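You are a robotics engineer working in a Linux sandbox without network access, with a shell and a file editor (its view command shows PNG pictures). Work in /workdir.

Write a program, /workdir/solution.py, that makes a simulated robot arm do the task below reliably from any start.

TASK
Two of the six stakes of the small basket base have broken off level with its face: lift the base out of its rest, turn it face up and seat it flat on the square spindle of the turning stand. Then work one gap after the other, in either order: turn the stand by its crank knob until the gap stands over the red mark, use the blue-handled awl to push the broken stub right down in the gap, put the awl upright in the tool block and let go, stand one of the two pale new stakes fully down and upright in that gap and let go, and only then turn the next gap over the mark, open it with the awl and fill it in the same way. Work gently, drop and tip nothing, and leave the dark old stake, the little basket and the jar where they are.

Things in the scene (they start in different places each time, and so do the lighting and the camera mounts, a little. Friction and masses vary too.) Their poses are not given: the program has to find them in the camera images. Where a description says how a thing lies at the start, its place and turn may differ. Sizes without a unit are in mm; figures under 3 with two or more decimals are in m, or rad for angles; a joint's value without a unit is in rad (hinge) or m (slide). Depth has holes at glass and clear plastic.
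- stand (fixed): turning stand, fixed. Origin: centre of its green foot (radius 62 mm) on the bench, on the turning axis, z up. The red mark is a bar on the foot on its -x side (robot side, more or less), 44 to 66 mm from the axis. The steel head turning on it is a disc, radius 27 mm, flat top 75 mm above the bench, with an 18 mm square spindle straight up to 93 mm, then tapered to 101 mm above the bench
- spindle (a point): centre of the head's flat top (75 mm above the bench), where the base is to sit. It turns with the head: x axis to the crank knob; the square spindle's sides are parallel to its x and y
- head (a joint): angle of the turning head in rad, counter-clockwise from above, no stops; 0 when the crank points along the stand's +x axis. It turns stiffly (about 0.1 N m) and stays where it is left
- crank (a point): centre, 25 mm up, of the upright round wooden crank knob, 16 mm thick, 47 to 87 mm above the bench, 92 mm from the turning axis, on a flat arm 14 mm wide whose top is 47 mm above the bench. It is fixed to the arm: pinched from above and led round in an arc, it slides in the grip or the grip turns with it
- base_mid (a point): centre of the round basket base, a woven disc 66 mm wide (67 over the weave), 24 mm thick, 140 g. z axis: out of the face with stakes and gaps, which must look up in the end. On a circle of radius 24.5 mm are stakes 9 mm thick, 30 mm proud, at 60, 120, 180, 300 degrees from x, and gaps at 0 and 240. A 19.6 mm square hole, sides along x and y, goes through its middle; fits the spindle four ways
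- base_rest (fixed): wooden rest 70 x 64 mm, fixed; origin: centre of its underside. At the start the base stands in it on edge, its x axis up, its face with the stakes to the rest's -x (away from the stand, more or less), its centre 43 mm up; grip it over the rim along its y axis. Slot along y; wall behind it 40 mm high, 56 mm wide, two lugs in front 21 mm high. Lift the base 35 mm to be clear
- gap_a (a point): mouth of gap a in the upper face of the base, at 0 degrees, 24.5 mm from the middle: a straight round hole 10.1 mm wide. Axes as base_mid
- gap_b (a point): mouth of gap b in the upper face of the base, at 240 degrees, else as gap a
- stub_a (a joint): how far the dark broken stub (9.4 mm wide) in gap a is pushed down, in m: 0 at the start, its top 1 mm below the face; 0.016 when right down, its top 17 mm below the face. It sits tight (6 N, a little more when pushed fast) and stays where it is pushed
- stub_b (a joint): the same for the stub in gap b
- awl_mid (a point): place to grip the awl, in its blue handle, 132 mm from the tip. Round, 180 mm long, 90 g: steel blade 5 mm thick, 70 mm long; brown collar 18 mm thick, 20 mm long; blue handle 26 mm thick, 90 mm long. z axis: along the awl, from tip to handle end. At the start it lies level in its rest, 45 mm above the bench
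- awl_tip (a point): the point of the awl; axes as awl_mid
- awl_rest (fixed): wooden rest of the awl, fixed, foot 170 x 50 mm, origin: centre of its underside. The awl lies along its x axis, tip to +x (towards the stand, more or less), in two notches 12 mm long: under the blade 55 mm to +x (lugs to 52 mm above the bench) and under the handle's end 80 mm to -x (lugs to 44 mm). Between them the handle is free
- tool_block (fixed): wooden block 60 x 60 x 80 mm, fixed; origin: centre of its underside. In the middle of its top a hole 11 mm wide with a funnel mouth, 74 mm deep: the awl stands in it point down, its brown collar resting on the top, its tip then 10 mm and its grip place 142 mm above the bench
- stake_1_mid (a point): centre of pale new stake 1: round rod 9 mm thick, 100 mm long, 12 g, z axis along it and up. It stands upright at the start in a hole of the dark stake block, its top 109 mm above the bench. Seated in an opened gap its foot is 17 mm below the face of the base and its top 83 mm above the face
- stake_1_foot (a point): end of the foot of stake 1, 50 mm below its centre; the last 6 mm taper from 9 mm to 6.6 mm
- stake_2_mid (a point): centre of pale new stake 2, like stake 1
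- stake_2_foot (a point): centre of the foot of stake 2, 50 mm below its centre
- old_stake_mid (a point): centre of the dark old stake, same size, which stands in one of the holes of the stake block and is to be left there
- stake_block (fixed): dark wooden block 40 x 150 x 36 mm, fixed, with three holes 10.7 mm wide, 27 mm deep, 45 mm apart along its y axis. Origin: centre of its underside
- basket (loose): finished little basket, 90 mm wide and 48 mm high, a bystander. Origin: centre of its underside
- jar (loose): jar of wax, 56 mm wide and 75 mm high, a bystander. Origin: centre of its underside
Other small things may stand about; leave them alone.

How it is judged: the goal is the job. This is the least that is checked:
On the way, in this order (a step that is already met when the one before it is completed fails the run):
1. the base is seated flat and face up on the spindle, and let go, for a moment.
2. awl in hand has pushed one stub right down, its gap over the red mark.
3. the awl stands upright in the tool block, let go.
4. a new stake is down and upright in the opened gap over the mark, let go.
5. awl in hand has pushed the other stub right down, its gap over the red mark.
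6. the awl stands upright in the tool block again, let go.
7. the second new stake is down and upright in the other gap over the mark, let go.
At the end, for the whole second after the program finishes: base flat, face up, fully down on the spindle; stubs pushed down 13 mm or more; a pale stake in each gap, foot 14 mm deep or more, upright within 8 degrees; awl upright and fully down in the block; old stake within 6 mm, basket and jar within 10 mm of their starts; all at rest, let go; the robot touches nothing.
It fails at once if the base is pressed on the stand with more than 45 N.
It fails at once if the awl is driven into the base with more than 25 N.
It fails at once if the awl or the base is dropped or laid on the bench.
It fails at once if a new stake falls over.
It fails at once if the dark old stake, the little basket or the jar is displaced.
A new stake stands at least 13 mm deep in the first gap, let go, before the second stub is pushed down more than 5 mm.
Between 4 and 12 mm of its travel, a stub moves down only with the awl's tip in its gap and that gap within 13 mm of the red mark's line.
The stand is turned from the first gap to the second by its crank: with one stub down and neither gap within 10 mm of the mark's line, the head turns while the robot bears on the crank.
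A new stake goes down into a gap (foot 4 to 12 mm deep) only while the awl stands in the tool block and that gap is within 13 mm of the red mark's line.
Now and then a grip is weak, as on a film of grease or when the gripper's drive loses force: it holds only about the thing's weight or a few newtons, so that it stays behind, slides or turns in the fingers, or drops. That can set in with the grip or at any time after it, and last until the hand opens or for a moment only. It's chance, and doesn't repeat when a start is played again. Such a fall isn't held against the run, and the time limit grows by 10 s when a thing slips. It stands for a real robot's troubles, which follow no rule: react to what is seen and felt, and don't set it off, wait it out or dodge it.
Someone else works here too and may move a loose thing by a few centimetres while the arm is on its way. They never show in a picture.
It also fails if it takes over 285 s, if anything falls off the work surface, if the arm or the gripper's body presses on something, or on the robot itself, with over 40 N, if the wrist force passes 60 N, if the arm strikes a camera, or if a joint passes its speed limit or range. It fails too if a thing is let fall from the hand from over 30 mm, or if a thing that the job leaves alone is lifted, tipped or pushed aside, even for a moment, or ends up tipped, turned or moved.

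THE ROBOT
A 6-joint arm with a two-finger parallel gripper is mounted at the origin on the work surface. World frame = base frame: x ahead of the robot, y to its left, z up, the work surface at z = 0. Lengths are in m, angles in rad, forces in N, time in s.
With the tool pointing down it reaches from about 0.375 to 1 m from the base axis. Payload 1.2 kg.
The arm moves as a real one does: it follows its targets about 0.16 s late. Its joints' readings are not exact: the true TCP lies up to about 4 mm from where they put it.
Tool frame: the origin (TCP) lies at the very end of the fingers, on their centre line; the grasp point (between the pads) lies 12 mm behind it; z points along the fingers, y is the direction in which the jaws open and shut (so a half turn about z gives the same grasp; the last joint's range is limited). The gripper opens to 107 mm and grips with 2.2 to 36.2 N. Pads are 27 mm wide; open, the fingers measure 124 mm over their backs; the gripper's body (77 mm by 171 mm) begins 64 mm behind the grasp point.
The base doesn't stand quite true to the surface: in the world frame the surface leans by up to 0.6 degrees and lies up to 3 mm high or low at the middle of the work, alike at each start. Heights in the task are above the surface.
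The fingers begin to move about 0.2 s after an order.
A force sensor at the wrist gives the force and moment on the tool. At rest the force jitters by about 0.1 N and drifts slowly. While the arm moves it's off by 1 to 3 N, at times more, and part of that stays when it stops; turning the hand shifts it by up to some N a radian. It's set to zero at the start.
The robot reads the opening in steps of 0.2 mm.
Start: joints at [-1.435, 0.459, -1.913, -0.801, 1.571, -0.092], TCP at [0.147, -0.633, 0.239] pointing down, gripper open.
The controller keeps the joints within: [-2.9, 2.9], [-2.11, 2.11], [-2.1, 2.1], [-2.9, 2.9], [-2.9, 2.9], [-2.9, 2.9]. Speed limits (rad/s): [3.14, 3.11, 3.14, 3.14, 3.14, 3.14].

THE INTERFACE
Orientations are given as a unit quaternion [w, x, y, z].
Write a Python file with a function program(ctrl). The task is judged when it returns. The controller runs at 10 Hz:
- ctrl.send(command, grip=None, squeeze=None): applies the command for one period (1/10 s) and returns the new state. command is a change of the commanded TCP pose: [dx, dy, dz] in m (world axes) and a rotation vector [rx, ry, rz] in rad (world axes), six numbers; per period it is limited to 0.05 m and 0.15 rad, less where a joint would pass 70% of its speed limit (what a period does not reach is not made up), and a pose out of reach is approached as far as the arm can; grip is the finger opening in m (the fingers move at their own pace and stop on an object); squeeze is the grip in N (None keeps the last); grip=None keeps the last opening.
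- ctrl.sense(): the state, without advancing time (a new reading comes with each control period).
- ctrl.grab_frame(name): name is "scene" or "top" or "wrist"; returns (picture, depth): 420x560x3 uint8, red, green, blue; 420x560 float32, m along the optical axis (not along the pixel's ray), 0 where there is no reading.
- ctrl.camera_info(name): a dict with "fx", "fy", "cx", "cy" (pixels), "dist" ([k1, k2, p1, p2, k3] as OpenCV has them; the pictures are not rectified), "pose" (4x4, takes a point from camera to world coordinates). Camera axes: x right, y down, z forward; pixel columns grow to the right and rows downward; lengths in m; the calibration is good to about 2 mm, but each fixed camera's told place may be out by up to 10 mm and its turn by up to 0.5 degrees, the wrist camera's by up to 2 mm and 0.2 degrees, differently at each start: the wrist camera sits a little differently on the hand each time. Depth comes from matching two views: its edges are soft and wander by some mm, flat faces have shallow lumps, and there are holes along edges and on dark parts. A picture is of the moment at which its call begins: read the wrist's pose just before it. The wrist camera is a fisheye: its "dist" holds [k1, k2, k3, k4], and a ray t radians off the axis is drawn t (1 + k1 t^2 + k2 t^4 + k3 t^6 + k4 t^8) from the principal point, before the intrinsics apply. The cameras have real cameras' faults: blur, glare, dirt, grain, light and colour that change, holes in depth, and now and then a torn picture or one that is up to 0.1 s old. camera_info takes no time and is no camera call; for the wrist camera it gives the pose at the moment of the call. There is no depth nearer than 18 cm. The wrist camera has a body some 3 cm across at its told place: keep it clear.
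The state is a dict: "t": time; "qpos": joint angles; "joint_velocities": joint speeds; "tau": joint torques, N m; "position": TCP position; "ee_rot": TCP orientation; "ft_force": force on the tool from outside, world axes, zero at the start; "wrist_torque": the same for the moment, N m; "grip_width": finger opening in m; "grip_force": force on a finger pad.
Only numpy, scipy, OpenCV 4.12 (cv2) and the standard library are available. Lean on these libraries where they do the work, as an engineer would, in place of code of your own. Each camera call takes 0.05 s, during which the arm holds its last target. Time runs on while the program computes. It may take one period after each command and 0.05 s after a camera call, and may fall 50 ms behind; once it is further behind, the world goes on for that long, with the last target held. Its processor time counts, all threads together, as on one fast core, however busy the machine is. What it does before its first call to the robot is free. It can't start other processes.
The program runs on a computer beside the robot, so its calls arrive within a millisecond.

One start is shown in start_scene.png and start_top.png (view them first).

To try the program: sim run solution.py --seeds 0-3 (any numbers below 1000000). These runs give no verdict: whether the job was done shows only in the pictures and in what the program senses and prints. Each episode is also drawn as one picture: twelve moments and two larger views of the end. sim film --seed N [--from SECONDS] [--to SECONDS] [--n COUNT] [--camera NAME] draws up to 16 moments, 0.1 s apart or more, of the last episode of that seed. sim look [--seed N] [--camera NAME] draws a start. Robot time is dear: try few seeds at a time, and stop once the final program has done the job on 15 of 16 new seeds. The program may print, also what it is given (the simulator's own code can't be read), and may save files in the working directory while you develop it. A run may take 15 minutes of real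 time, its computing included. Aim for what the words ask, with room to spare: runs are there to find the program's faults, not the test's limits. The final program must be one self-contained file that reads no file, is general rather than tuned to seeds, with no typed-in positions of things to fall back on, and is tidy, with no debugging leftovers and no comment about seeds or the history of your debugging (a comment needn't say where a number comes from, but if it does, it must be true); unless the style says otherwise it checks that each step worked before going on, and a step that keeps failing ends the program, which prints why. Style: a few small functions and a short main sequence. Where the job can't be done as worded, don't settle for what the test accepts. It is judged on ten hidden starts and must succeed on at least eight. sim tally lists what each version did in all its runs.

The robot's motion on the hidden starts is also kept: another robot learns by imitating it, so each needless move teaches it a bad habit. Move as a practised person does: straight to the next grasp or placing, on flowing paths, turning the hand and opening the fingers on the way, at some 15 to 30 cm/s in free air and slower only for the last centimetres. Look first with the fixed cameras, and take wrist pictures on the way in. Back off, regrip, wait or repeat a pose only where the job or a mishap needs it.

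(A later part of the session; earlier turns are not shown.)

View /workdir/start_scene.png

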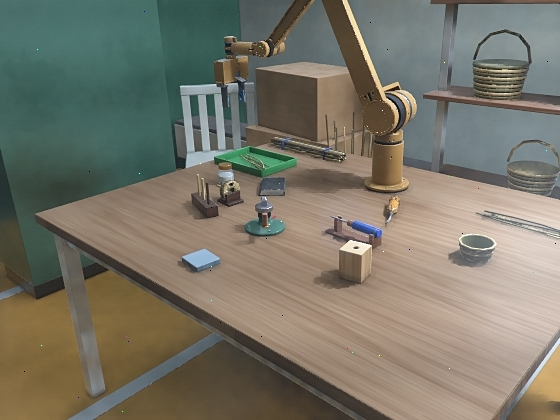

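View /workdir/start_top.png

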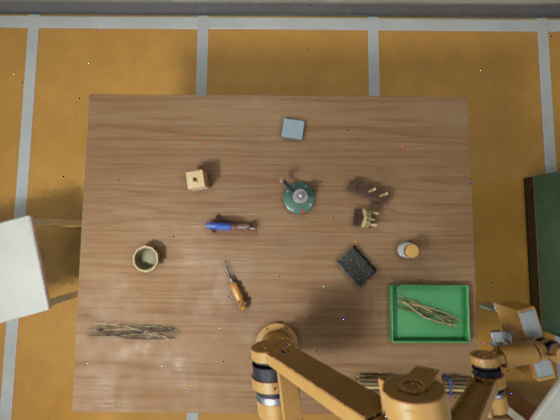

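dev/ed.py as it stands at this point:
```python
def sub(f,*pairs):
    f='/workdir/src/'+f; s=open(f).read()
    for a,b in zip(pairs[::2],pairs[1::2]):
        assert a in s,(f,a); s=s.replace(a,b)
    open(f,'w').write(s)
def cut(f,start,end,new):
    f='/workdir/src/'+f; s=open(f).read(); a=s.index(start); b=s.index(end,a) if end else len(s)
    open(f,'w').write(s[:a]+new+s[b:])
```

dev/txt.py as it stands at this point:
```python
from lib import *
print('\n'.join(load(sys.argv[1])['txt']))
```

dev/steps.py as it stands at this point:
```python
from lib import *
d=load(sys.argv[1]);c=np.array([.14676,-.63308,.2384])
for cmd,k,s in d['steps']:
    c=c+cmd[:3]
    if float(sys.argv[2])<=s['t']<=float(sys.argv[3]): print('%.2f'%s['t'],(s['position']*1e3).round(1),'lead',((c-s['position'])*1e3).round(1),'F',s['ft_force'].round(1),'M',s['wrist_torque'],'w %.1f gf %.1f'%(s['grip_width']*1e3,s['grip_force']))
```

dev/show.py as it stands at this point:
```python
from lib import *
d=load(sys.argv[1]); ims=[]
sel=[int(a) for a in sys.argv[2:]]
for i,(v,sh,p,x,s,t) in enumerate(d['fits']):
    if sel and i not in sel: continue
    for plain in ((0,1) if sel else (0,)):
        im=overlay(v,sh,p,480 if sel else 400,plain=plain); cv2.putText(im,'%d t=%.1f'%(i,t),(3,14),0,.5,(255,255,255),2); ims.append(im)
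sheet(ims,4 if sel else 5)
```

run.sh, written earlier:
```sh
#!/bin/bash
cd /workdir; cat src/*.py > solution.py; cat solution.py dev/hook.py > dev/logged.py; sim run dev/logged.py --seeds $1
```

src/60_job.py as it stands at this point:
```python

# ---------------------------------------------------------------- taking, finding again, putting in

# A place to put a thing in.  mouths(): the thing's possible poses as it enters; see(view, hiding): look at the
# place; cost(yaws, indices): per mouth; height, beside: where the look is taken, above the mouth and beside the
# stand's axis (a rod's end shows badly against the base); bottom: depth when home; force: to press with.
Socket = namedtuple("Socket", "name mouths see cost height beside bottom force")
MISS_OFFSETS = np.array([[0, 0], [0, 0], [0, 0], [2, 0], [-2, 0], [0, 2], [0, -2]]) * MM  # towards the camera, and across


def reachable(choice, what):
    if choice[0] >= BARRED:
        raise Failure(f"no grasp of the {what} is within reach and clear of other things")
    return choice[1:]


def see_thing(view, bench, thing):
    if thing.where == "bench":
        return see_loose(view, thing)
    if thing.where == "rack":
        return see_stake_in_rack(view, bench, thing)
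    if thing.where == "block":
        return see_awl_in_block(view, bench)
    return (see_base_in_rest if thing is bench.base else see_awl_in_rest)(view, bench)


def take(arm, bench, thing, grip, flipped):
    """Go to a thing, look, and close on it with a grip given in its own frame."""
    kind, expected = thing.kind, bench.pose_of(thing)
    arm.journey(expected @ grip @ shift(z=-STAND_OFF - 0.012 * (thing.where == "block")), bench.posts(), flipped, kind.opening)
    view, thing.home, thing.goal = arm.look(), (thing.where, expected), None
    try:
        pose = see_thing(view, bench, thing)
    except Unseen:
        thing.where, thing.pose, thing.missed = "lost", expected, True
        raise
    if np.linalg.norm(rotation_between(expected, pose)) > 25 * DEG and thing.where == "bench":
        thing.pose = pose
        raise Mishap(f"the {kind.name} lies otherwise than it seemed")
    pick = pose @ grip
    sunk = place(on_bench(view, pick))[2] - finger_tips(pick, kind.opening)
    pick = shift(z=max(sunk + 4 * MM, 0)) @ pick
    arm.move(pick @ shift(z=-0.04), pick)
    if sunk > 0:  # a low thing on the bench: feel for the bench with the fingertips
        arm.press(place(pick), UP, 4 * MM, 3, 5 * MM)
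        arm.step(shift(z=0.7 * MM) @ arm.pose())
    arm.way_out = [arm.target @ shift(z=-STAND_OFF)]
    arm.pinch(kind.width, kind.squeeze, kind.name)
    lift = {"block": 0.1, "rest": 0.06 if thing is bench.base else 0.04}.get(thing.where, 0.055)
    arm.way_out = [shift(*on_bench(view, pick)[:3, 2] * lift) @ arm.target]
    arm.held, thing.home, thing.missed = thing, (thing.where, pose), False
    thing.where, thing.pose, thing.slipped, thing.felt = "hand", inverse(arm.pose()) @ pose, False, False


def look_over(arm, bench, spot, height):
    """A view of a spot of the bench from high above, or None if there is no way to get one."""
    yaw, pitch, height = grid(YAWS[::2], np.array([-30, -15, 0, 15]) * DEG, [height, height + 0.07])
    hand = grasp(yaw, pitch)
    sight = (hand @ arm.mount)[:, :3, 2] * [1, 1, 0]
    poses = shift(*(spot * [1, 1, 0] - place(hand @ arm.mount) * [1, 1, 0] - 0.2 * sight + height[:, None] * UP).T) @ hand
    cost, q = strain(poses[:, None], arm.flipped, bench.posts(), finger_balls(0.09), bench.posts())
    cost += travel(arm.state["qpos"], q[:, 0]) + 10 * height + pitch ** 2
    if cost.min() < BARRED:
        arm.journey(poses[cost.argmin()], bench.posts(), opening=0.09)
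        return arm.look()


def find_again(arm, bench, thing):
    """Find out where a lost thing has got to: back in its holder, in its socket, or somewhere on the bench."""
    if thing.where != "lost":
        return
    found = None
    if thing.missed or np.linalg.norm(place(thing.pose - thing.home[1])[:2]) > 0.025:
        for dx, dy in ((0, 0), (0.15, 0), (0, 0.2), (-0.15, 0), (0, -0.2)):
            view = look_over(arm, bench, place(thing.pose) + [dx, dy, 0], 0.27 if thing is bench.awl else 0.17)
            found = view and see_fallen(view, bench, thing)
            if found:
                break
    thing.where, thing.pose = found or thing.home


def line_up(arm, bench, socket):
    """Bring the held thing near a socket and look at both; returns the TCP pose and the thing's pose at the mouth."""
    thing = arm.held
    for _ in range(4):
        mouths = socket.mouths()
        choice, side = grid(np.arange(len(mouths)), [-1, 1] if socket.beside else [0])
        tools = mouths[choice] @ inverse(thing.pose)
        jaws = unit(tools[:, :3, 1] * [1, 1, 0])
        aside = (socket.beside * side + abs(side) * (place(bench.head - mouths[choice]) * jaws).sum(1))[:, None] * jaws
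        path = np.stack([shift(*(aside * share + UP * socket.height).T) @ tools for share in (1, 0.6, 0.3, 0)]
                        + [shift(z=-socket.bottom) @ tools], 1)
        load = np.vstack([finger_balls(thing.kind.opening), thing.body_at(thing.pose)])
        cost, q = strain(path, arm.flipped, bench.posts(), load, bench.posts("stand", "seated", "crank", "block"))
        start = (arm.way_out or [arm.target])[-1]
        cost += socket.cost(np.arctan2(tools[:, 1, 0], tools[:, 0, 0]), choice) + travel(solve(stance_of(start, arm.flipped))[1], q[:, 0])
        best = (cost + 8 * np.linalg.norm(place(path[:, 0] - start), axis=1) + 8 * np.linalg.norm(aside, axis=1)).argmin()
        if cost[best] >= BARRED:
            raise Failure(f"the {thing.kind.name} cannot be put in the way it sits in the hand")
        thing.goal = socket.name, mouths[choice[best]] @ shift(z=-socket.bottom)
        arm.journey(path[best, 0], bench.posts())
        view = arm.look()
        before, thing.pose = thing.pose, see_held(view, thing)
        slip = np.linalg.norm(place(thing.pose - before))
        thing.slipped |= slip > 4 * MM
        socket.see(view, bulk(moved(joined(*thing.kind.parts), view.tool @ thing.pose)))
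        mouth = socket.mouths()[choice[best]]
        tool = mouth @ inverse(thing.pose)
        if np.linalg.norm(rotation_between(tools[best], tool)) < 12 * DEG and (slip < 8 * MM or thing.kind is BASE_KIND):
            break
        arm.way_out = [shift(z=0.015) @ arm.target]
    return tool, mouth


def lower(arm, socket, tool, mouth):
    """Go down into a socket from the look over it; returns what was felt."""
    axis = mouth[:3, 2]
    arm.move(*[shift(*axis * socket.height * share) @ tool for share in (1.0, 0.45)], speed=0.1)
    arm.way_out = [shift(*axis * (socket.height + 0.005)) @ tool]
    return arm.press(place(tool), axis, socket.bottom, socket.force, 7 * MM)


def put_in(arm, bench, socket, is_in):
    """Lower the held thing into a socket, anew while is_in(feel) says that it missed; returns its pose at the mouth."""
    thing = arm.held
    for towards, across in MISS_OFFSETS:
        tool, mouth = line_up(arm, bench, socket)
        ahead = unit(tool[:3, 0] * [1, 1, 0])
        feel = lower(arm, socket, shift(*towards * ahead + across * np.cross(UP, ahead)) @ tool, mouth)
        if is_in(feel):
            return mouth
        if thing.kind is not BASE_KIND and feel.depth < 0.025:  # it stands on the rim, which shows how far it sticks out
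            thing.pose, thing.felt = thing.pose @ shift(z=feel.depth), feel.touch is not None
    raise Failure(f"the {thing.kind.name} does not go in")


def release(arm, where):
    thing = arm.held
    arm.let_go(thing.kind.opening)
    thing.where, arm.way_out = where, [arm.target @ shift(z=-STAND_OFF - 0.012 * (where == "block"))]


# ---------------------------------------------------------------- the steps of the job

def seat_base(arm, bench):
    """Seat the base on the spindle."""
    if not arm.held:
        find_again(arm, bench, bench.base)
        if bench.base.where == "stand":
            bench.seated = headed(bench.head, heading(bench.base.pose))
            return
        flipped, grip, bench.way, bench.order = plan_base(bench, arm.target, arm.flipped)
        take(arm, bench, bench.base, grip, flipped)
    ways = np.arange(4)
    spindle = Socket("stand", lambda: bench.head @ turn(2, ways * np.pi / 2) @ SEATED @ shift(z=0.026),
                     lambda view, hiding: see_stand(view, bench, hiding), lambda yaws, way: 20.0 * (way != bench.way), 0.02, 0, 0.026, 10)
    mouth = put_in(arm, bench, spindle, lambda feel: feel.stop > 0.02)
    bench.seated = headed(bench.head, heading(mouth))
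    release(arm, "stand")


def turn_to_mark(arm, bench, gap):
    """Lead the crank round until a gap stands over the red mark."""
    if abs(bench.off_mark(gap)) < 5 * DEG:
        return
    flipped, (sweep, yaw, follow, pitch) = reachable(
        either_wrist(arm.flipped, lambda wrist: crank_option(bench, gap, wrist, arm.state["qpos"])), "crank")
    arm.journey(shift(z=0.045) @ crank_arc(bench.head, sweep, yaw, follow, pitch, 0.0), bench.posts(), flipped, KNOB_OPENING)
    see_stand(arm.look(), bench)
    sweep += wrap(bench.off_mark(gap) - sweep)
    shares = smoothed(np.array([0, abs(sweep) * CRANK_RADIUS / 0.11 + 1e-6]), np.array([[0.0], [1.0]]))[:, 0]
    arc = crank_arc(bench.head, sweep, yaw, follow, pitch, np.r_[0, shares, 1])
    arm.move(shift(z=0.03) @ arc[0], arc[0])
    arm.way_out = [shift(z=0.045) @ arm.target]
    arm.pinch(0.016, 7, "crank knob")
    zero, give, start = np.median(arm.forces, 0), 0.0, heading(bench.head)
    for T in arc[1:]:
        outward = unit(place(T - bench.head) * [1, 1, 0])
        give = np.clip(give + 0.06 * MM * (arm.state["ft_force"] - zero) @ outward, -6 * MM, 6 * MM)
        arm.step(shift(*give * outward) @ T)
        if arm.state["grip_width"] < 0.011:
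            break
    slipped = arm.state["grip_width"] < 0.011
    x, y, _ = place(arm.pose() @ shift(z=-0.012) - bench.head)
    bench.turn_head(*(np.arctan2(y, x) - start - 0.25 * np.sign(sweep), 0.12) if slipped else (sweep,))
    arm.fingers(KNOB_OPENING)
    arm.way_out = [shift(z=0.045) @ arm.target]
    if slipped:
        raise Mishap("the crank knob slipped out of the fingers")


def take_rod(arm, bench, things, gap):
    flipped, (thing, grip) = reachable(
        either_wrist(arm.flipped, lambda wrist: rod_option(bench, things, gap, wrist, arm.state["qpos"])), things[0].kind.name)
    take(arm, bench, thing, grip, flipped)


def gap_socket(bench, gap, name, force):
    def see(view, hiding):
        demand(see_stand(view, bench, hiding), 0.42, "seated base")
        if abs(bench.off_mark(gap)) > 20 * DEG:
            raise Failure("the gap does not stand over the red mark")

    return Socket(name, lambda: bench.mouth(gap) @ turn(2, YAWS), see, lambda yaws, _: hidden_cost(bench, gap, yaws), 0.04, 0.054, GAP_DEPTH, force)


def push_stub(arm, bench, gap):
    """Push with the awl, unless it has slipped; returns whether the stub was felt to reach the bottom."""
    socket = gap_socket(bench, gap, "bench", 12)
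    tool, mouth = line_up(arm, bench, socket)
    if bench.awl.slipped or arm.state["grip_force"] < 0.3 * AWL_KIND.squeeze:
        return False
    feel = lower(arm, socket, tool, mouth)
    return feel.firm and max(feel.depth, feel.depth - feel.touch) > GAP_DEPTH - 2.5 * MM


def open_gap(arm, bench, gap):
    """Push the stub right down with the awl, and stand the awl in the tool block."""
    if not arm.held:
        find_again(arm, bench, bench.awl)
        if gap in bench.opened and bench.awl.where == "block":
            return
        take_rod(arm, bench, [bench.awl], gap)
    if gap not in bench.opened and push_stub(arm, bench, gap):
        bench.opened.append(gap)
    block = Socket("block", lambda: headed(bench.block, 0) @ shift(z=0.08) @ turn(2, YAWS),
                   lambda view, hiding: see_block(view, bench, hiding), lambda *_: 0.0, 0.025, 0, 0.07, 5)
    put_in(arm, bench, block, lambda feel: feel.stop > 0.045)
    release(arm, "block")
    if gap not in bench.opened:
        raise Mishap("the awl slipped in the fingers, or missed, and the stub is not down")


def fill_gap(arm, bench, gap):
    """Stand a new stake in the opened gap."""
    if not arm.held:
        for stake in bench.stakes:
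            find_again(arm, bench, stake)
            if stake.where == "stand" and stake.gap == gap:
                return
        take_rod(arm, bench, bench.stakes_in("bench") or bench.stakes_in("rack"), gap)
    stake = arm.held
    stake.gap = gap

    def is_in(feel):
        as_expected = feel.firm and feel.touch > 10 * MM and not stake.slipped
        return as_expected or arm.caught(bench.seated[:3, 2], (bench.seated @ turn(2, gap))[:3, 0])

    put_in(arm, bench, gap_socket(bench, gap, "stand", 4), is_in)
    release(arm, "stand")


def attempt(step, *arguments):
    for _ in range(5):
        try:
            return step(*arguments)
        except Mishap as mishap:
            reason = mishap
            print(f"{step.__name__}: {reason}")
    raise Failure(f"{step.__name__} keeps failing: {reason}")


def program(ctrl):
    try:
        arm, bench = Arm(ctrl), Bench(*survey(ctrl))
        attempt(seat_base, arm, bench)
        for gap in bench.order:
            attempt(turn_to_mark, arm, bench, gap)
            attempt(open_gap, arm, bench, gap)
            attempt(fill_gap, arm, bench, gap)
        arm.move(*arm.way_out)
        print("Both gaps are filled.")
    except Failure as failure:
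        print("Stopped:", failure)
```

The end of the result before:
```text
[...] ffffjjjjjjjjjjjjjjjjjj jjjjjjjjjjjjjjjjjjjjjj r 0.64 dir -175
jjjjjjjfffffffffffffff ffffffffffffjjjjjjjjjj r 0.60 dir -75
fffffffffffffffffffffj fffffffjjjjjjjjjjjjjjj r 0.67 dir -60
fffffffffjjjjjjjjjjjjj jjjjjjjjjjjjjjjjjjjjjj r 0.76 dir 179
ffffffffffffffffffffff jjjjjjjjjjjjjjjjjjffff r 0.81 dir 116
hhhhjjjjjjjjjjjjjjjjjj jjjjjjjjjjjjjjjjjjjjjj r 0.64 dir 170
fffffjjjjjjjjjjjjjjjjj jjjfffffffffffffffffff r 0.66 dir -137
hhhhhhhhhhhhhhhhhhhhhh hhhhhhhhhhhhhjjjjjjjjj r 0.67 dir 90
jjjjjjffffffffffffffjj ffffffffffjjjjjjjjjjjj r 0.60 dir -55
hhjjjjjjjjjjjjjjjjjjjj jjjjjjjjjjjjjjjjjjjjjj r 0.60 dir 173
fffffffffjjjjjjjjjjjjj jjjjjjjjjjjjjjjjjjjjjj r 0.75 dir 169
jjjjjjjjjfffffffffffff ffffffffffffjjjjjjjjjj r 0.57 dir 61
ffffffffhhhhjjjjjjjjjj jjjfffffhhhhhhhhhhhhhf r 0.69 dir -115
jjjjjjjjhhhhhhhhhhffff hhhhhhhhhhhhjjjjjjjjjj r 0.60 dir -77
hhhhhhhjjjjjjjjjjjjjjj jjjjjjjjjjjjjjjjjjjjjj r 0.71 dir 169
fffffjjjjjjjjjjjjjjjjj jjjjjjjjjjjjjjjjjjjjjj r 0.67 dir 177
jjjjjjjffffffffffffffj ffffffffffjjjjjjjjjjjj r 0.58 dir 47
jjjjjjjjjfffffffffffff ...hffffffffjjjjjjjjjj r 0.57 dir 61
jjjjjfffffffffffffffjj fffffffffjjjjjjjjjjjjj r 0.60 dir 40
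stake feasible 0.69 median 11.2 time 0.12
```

```bash
cd /workdir/dev; export OMP_NUM_THREADS=1; python - <<'E'
from ed import *
sub('60_job.py','''        cost, q = strain(path, arm.flipped, bench.posts(), load, bench.posts("stand", "seated", "crank", "block"))
''','''        for flipped in (arm.flipped, not arm.flipped):
            cost, q = strain(path, flipped, bench.posts(), load, bench.posts("stand", "seated", "crank", "block"))
            if cost.min() < BARRED:
                break
''','arm.journey(path[best, 0], bench.posts())','arm.journey(path[best, 0], bench.posts(), flipped)')
E
cd ..; echo '{"983200":[[3,14,18,"grip",0.04],[7,44,200,"squeeze",2.2]],"405936":[[4,13,17,"grip",0.02]],"173386":[[2,8,200,"squeeze",2.2],[3,50,200,"squeeze",2.2]]}' > dev/inject.json; dev/run.sh 9-11
```

```text
seed 9: ran (96.22 s, 2.27 s of it while the program computed)
  peaks (forces smoothed over 0.04 s; joint_speed as a share of its limit): {'wrist_N': 15.35, 'joint_speed': 0.51}
  printed:
    22.1 open_gap: the awl slipped out of the fingers
    70.5 open_gap: the awl slipped in the fingers, or missed, and the stub is not down
    94.9 Both gaps are filled.
    [base_in_rest x2] [held x4] base:25.1/25.0(2,11N) [fallen x4] -:4.2/3.8(4,10N) [held x10] awl:16.4/-0.8(4,16N) [held x10] awl:67.7/67.7(2,11N) [held x3] stake:16.6/16.5(1,10N) [held x10] awl:24.4/0.8 SOFT(1,5N) [held x28] [held x10] awl:65.3/65.3(2,14N) [held x10] awl:17.7/2.3(2,15N) [held x10] awl:68.6/68.6(2,9N) [held x3] stake:16.4/16.3(1,8N)
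    LOG 983200 weak 81 21.6:0.0N/36.4 21.7:0.0N/39.6 21.8:0.0N/39.8 21.9:0.0N/40.1 22.0:0.0N/27.0 22.1:0.0N/7.3 22.2:0.0N/0.9 22.3:0.0N/0.5
seed 10: ran (46.5 s, 1.0 s of it while the program computed)
  peaks (forces smoothed over 0.04 s; joint_speed as a share of its limit): {'wrist_N': 20.4, 'joint_speed': 0.45}
  printed:
    43.6 fill_gap: the new stake slipped out of the fingers
    44.9 Stopped: no grasp of the new stake is within reach and clear of other things
    [base_in_rest x2] [held x4] base:8.2/6.5(11,16N) [held x4] base:25.1/25.0(9,16N) [held x10] awl:17.2/-0.1(1,15N) [held x10] awl:69.2/69.2(2,12N) [fallen x8]
    LOG 405936 weak 13 6.8:6.9N/66.0 6.9:5.7N/66.0 43.1:0.0N/17.4 43.2:0.0N/19.7 43.4:0.0N/19.9 43.5:0.0N/19.9 43.5:0.0N/7.1 43.6:0.0N/0.9
seed 11: ran (99.72 s, 2.17 s of it while the program computed)
  peaks (forces smoothed over 0.04 s; joint_speed as a share of its limit): {'wrist_N': 15.47, 'joint_speed': 0.45}
  printed:
    40.6 open_gap: the awl slipped in the fingers, or missed, and the stub is not down
    89.8 fill_gap: the new stake slipped out of the fingers
    98.4 Both gaps are filled.
    [base_in_rest x2] [held x4] base:8.6/4.5(5,14N) [held x4] base:26.1/26.0(9,15N) [held x10] awl:24.6/-0.4 SOFT(1,5N) [held x28] [held x10] awl:69.1/67.4(2,5N) [held x10] awl:16.8/5.6(1,15N) [held x10] awl:68.9/68.8(2,10N) [held x3] stake:17.2/17.0(1,8N) [held x28] awl:18.3/1.1(1,14N) [held x10] awl:69.8/69.8(2,8N) [held x3] stake:17.1/17.0(1,7N)
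    LOG 173386 weak 94 19.9:2.3N/16.0 20.0:2.2N/16.0 20.1:2.2N/16.0 20.2:2.2N/16.0 20.3:2.2N/16.0 20.4:2.2N/16.0 20.5:2.2N/16.0 20.6:2.2N/16.0
seed 9 drawn, picture: /workdir/pics/film_70_9.png
seed 10 drawn, picture: /workdir/pics/film_70_10.png
seed 11 drawn, picture: /workdir/pics/film_70_11.png
3 run
```

```bash
cd /workdir; export OMP_NUM_THREADS=1; for t in 405936 173386; do python dev/txt.py $t | sed -n 1,12p; echo; done; python dev/txt.py 173386 | tail -14; python dev/steps.py 173386 4.5 12; cd dev; python show.py 173386 3 4 5 6 7 8 
```

View /workdir/pics/a.png

```text
5.1   see_stand [-3.75 -6.77  0.   -6.77  0.    0.    0.  ] [0.75 0.   0.  ]
5.1   see_base_in_rest [-0.04  1.66 -0.12 41.96  0.36  0.11 -1.82 -6.09 -0.49] [0.58 0.63 0.87]
5.1   see_base_in_rest [-3.75 -6.77  0.   -6.77  0.    0.    0.  ] [0.75 0.   0.  ]
10.3   see_held [ 0.06  0.12  0.91  8.32 -2.11  1.9 ] [0.88 0.63]
10.3   see_held [ 2.61  0.01  0.77 10.85 -1.29 -1.18] [0.82 0.7 ]
10.3   see_stand [-1.13  4.17 -0.2  -9.62  0.    0.    0.  ] [0.68 0.   0.  ]
12.2 press base:8.2/6.5(11,16N)
13.2   see_held [ 0.08  0.08  0.02  0.83 -1.75  1.41] [0.88 0.67]
13.2   see_held [ 2.69 -0.05 -0.08  2.33 -1.44 -2.56] [0.8  0.68]
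13.2   see_stand [-0.13 -0.06 -0.22  0.52  0.    0.    0.  ] [0.68 0.   0.  ]
15.9 press base:25.1/25.0(9,16N)
19.1   see_stand [ 2.9  -2.93 -0.06 -8.92 -0.03  0.15 -0.39] [0.76 0.83 0.  ]

3.7   see_stand [ 2.31 -4.55 -0.03 -4.73  0.    0.    0.  ] [0.78 0.   0.  ]
3.7   see_base_in_rest [  8.68   6.12  -0.07 -58.76  -0.06  -0.21  -4.18  -2.95  -0.09] [0.5  0.89 0.85]
3.7   see_base_in_rest [ 2.31 -4.55 -0.03 -4.73  0.    0.    0.  ] [0.78 0.   0.  ]
8.6   see_held [-0.52  1.62 -0.54 -7.31 -0.46 -0.23] [0.82 0.87]
8.6   see_held [-1.24  1.51 -0.58 -9.5  -0.31 -1.14] [0.86 0.9 ]
8.6   see_stand [ -6.63  -2.45   0.21 -27.73   0.     0.     0.  ] [0.7 0.  0. ]
10.5 press base:8.6/4.5(5,14N)
11.5   see_held [-0.07  0.01  0.02 -2.65 -0.3  -0.32] [0.83 0.93]
11.5   see_held [-0.43 -0.07 -0.   -3.01 -0.37 -0.98] [0.87 0.94]
11.5   see_stand [-0.5   0.15  0.21  6.12  0.    0.    0.  ] [0.71 0.   0.  ]
14.0 press base:26.1/26.0(9,15N)
18.2   see_stand [  3.38  -0.52  -0.03   8.94   0.18  -0.09 -27.44] [0.61 0.73 0.  ]

75.0   see_stand [ 2.44 -7.03  0.08 -6.67 -0.1   0.    7.56] [0.71 0.72 0.  ]
78.7 press awl:18.3/1.1(1,14N)
81.0   see_held [-0.09 -0.25 -0.14  3.35  1.48 -0.89] [0.87 0.78 0.62]
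81.0   see_held [-0.13 -0.24 -0.04 77.1   1.34 -2.67] [0.88 0.78 0.65]
81.0   see_block [ 0.52 -1.1   0.17  1.66] [0.78 0.  ]
84.1 press awl:69.8/69.8(2,8N)
87.7   see_stake_in_rack [ 2.61 -5.55 -0.05  0.55 -2.52 -1.16] [0.52 0.89 0.58]
89.8 fill_gap: the new stake slipped out of the fingers
90.8   see_stake_in_rack [ 0.74 -0.37 -0.14 11.28 -6.26  3.18] [0.58 0.83 0.59]
94.4   see_held [-0.02  1.08  0.47  0.33  0.59 -0.04] [0.81 0.93]
94.4   see_held [-0.15  1.07  0.64 -0.23  0.53 -0.19] [0.81 0.97]
94.4   see_stand [ 0.23  2.51 -0.01  1.34 -0.2   0.1  -7.1 ] [0.69 0.81 0.  ]
97.1 press stake:17.1/17.0(1,7N)
98.4 Both gaps are filled.
4.58 [ 490.2 -390.2   45. ] lead [ -1.1   5.4 -14.3] F [-0.3  0.5 -0.2] M [-0.2  -0.07 -0.01] w 90.0 gf 0.0
4.68 [ 489.3 -386.4   34.9] lead [ -0.9   3.7 -10.2] F [ 0.3  0.5 -0.3] M [-0.2  -0.06  0.  ] w 90.0 gf 0.0
4.78 [ 488.5 -383.8   27.7] lead [-0.5  2.2 -6.1] F [ 0.1  0.6 -0.3] M [-0.2  -0.07 -0.  ] w 90.0 gf 0.0
4.88 [ 488.1 -382.4   23.6] lead [-0.1  0.7 -2. ] F [0.3 0.3 0.1] M [-0.2  -0.06 -0.01] w 90.0 gf 0.0
4.98 [ 488.1 -381.9   22.3] lead [-0.   0.3 -0.6] F [0.1 0.1 0. ] M [-0.19 -0.07 -0.  ] w 90.0 gf 0.0
5.08 [ 488.2 -382.    22.3] lead [-0.2  0.4 -0.6] F [0.2 0.1 0.4] M [-0.21 -0.06 -0.  ] w 76.9 gf 0.0
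5.18 [ 488.2 -381.9   22.3] lead [-0.2  0.3 -0.6] F [0.  0.3 0.3] M [-0.24 -0.01  0.01] w 65.7 gf 30.0
5.28 [ 488.2 -381.9   22.3] lead [-0.2  0.3 -0.6] F [-0.2  0.2  1.2] M [-0.16  0.03  0.02] w 65.7 gf 30.0
5.38 [ 488.2 -381.9   22.3] lead [-0.2  0.3  2.6] F [-0.3  0.1  1.7] M [-0.13  0.07  0.03] w 65.7 gf 30.0
5.48 [ 487.9 -381.8   23. ] lead [0.2 0.1 8.2] F [ 1.8 -3.  -2.9] M [-1.02 -0.38 -0.11] w 65.7 gf 30.0
5.58 [ 487.8 -381.9   27.6] lead [ 0.3  0.1 13.1] F [ 1.3 -3.8 -2.4] M [-1.13 -0.37 -0.11] w 65.7 gf 30.0
5.68 [ 487.9 -381.9   36.1] lead [ 0.3 -0.  17.3] F [ 1.1 -3.8 -3.4] M [-1.07 -0.35 -0.09] w 65.7 gf 30.0
5.78 [ 488.  -382.    47.6] lead [ 0.3  0.6 19.2] F [ 0.4 -3.4 -2.7] M [-0.9  -0.29 -0.04] w 65.7 gf 30.0
5.88 [ 487.6 -380.6   60.6] lead [ 1.4  3.1 22.6] F [ 0.6 -0.5 -1.7] M [-0.29 -0.08  0.01] w 65.7 gf 30.0
5.98 [ 487.9 -377.9   75.4] lead [ 2.4  7.6 25.3] F [-0.8 -0.2 -1.9] M [-0.32 -0.09  0.01] w 65.7 gf 30.0
6.08 [ 489.  -372.5   92.1] lead [ 3.2 13.2 26.4] F [-1.1  0.6 -1. ] M [-0.32 -0.1   0.02] w 65.7 gf 30.0
6.18 [ 490.8 -363.6  109.8] lead [ 3.9 18.2 25.6] F [-0.7 -0.1 -1.4] M [-0.33 -0.14  0.01] w 65.7 gf 30.0
6.28 [ 493.1 -351.6  127. ] lead [ 4.  20.7 21.5] F [ 0.5 -0.2 -1.9] M [-0.31 -0.18  0.01] w 65.7 gf 30.0
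6.38 [ 495.8 -337.8  142.1] lead [ 3.8 21.6 17.4] F [-0.4 -0.6 -2. ] M [-0.31 -0.21 -0.01] w 65.7 gf 30.0
6.48 [ 498.3 -323.3  154.3] lead [ 3.9 21.8 14.2] F [-1.   1.2 -2.2] M [-0.31 -0.27  0.  ] w 65.7 gf 30.0
6.58 [ 500.7 -308.5  164.3] lead [ 4.  21.8 11.7] F [-0.   0.9 -0.9] M [-0.33 -0.31  0.01] w 65.7 gf 30.0
6.68 [ 503.2 -293.7  172.7] lead [ 4.  21.8  9.4] F [ 0.5  0.5 -1.5] M [-0.33 -0.36  0.  ] w 65.7 gf 30.0
6.78 [ 505.7 -279.   180.2] lead [ 4.  21.8  6.6] F [ 1.3  0.3 -2.2] M [-0.32 -0.41  0.  ] w 65.7 gf 30.0
6.88 [ 508.3 -264.2  186. ] lead [ 4.  21.9  4.1] F [ 1.3 -0.1 -0.3] M [-0.31 -0.43 -0.  ] w 65.7 gf 30.0
6.98 [ 510.8 -249.4  190.1] lead [ 4.  21.8  2. ] F [ 2.1 -0.6 -1.2] M [-0.31 -0.49  0.  ] w 65.7 gf 30.0
7.08 [ 513.3 -234.7  192.7] lead [ 4.1 21.8 -0.1] F [ 0.5  0.3 -1.1] M [-0.3  -0.52 -0.01] w 65.7 gf 30.0
7.18 [ 515.8 -220.   194. ] lead [ 4.1 21.8 -2.2] F [-0.9 -0.2 -1.3] M [-0.27 -0.57 -0.01] w 65.7 gf 30.0
7.28 [ 518.3 -205.3  193.9] lead [ 4.1 21.7 -4.3] F [ 1.2  0.2 -0.9] M [-0.27 -0.61  0.  ] w 65.7 gf 30.0
7.38 [ 520.9 -190.6  192.4] lead [ 4.  21.7 -6.4] F [ 0.4  0.6 -3.3] M [-0.24 -0.65 -0.01] w 65.7 gf 30.0
7.48 [ 523.4 -176.1  189.6] lead [ 4.  21.6 -8.7] F [-0.5  0.1 -2.5] M [-0.23 -0.68 -0.01] w 65.7 gf 30.0
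7.58 [ 525.9 -161.6  185.2] lead [  3.9  21.5 -11.3] F [-0.4  0.8 -2.5] M [-0.2  -0.71 -0.01] w 65.7 gf 30.0
7.68 [ 528.5 -147.2  179.2] lead [  3.8  21.4 -14.9] F [0.2 0.3 0.1] M [-0.17 -0.74 -0.01] w 65.7 gf 30.0
7.78 [ 531.1 -132.9  170.8] lead [  3.6  21.3 -20.6] F [ 1.9 -0.1 -0.4] M [-0.13 -0.75 -0.01] w 65.7 gf 30.0
7.88 [ 533.6 -118.8  159.2] lead [  2.9  17.8 -21.1] F [ 0.1 -0.2 -1.2] M [-0.11 -0.8  -0.05] w 65.7 gf 30.0
7.98 [ 535.5 -106.7  146.3] lead [  2.3  12.6 -17.9] F [ 0.9  2.1 -1.4] M [-0.07 -0.84 -0.04] w 65.7 gf 30.0
8.08 [536.7 -97.8 135.2] lead [  1.6   7.1 -12.7] F [ 0.1  0.4 -2.3] M [-0.06 -0.87 -0.05] w 65.7 gf 30.0
8.18 [537.4 -92.5 127.5] lead [ 0.9  1.7 -4.9] F [ 0.9  0.5 -2.5] M [-0.05 -0.89 -0.05] w 65.7 gf 30.0
8.28 [537.7 -90.8 124.4] lead [ 0.6  0.  -1.8] F [ 1.1 -0.4 -1.8] M [-0.05 -0.88 -0.02] w 65.7 gf 30.0
8.38 [538.2 -90.9 124.1] lead [ 0.1  0.2 -1.6] F [ 0.7 -0.2 -1.4] M [-0.05 -0.84  0.  ] w 65.7 gf 30.0
8.48 [538.4 -91.1 124.1] lead [-0.1  0.3 -1.5] F [ 0.6  0.3 -1.8] M [-0.04 -0.83 -0.01] w 65.7 gf 30.0
8.58 [538.4 -91.1 123.6] lead [-0.1  0.4 -1.1] F [ 0.6  0.2 -1.9] M [-0.04 -0.84 -0.  ] w 65.7 gf 30.0
8.88 [538.3 -91.  122.8] lead [-1.6  0.5  0.2] F [ 0.7 -0.2 -1.9] M [-0.05 -0.84  0.  ] w 65.7 gf 30.0
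8.98 [537.5 -90.4 122.3] lead [-2.4  0.1 -1.1] F [ 0.9  0.1 -2.2] M [-0.04 -0.85 -0.02] w 65.7 gf 30.0
9.08 [535.9 -90.1 121.3] lead [-2.4 -0.1 -1.9] F [ 0.6 -0.1 -1.9] M [-0.04 -0.84 -0.01] w 65.7 gf 30.0
9.18 [534.3 -90.  120. ] lead [-2.5  0.1 -2.4] F [ 1.1 -0.3 -1.6] M [-0.06 -0.85 -0.01] w 65.7 gf 30.0
9.28 [532.7 -90.1 118.4] lead [-0.9  0.1 -3.1] F [ 1.  -0.  -1.7] M [-0.06 -0.84 -0.01] w 65.7 gf 30.0
9.38 [532.2 -90.2 117. ] lead [-0.5  0.2 -5.7] F [ 0.8  0.3 -1.8] M [-0.06 -0.82 -0.01] w 65.7 gf 30.0
9.48 [532.3 -90.2 114.2] lead [-0.5  0.2 -5.3] F [ 0.8  0.2 -2.2] M [-0.06 -0.84 -0.02] w 65.7 gf 30.0
9.58 [531.9 -90.1 110.8] lead [-0.2  0.1 -3.4] F [ 0.7 -0.4 -2. ] M [-0.05 -0.84 -0.  ] w 65.7 gf 30.0
9.68 [531.7 -90.  108.5] lead [-0.   0.1 -2.2] F [ 0.8 -0.1 -2.1] M [-0.06 -0.85 -0.01] w 65.7 gf 30.0
9.78 [531.8 -90.  107. ] lead [-0.   0.1 -2. ] F [ 0.7 -0.  -1.8] M [-0.07 -0.84 -0.  ] w 65.7 gf 30.0
9.88 [531.8 -90.1 105.9] lead [-0.1  0.1 -2. ] F [ 0.3 -0.1 -1.5] M [-0.06 -0.85 -0.  ] w 65.7 gf 30.0
9.98 [531.8 -90.1 104.6] lead [-0.1  0.1 -2.2] F [ 0.8  0.2 -1.5] M [-0.06 -0.83  0.01] w 65.7 gf 30.0
10.08 [531.8 -90.1 103.3] lead [-0.1  0.1 -2.7] F [ 1.   0.3 -1.5] M [-0.05 -0.81 -0.  ] w 65.7 gf 30.0
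10.18 [531.3 -90.  101.8] lead [ 0.4  0.1 -3.9] F [-1.6  0.2  0.4] M [-0.01 -0.35 -0.  ] w 65.7 gf 30.0
10.28 [530.6 -89.9  99.8] lead [ 1.  -0.1 -3.5] F [-4.   0.3  2.7] M [0.04 0.3  0.01] w 65.7 gf 30.0
10.38 [529.8 -89.7  98.1] lead [ 1.5 -0.2 -3.3] F [-4.6  0.4  7.9] M [0.13 1.36 0.01] w 65.7 gf 30.0
10.48 [529.8 -89.7  97.7] lead [ 1.1 -0.1 -3. ] F [-4.5  0.7 12.4] M [ 0.24  2.18 -0.04] w 65.7 gf 30.0
10.58 [529.5 -89.7  95.8] lead [ 1.5 -0.2  1.9] F [-5.5  0.5 -2. ] M [-0.04 -0.36  0.04] w 65.7 gf 30.0
10.68 [529.3 -89.7  95.6] lead [ 1.9 -0.2  8. ] F [-3.8  0.7 -2.8] M [-0.05 -0.69  0.02] w 65.7 gf 30.0
10.78 [529.7 -89.7  99.2] lead [ 1.8 -0.2 13.4] F [-0.1 -0.1 -3.3] M [-0.07 -0.89 -0.01] w 65.7 gf 30.0
10.88 [531.4 -90.1 107.8] lead [ 0.2  0.2 19.2] F [ 0.3  0.2 -2.7] M [-0.07 -0.88 -0.01] w 65.7 gf 30.0
10.98 [531.9 -90.3 119.9] lead [-0.1  0.3 12. ] F [ 1.3  0.4 -2.1] M [-0.05 -0.81 -0.01] w 65.7 gf 30.0
11.08 [532.5 -90.4 129. ] lead [-0.7  0.4  4.8] F [ 0.4 -0.1 -1.6] M [-0.06 -0.79 -0.  ] w 65.7 gf 30.0
11.18 [532.3 -90.4 132.8] lead [-0.6  0.4 -0.1] F [ 0.3  0.4 -1.7] M [-0.06 -0.8  -0.01] w 65.7 gf 30.0
11.28 [532.1 -90.3 133. ] lead [-0.3  0.4 -6.7] F [ 0.9 -0.1 -1.8] M [-0.06 -0.81 -0.02] w 65.7 gf 30.0
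11.38 [532.4 -90.4 130.1] lead [-0.6  0.4 -3.8] F [ 0.6  0.1 -1.7] M [-0.06 -0.85  0.  ] w 65.7 gf 30.0
11.48 [531.7 -90.2 127.2] lead [-0.   0.3 -0.9] F [ 0.4  0.3 -2.2] M [-0.07 -0.87 -0.01] w 65.7 gf 30.0
11.73 [531.8 -90.2 126.2] lead [-0.1  0.3 -1.2] F [ 0.9  0.  -1.9] M [-0.06 -0.84 -0.01] w 65.7 gf 30.0
11.83 [531.9 -90.1 125.7] lead [-0.2  0.3 -3.4] F [ 1.3  0.  -1.3] M [-0.07 -0.82  0.  ] w 65.7 gf 30.0
11.93 [531.8 -90.  123.8] lead [-0.3  0.3 -4.3] F [ 0.5  0.3 -1.9] M [-0.06 -0.82 -0.01] w 65.7 gf 30.0
```

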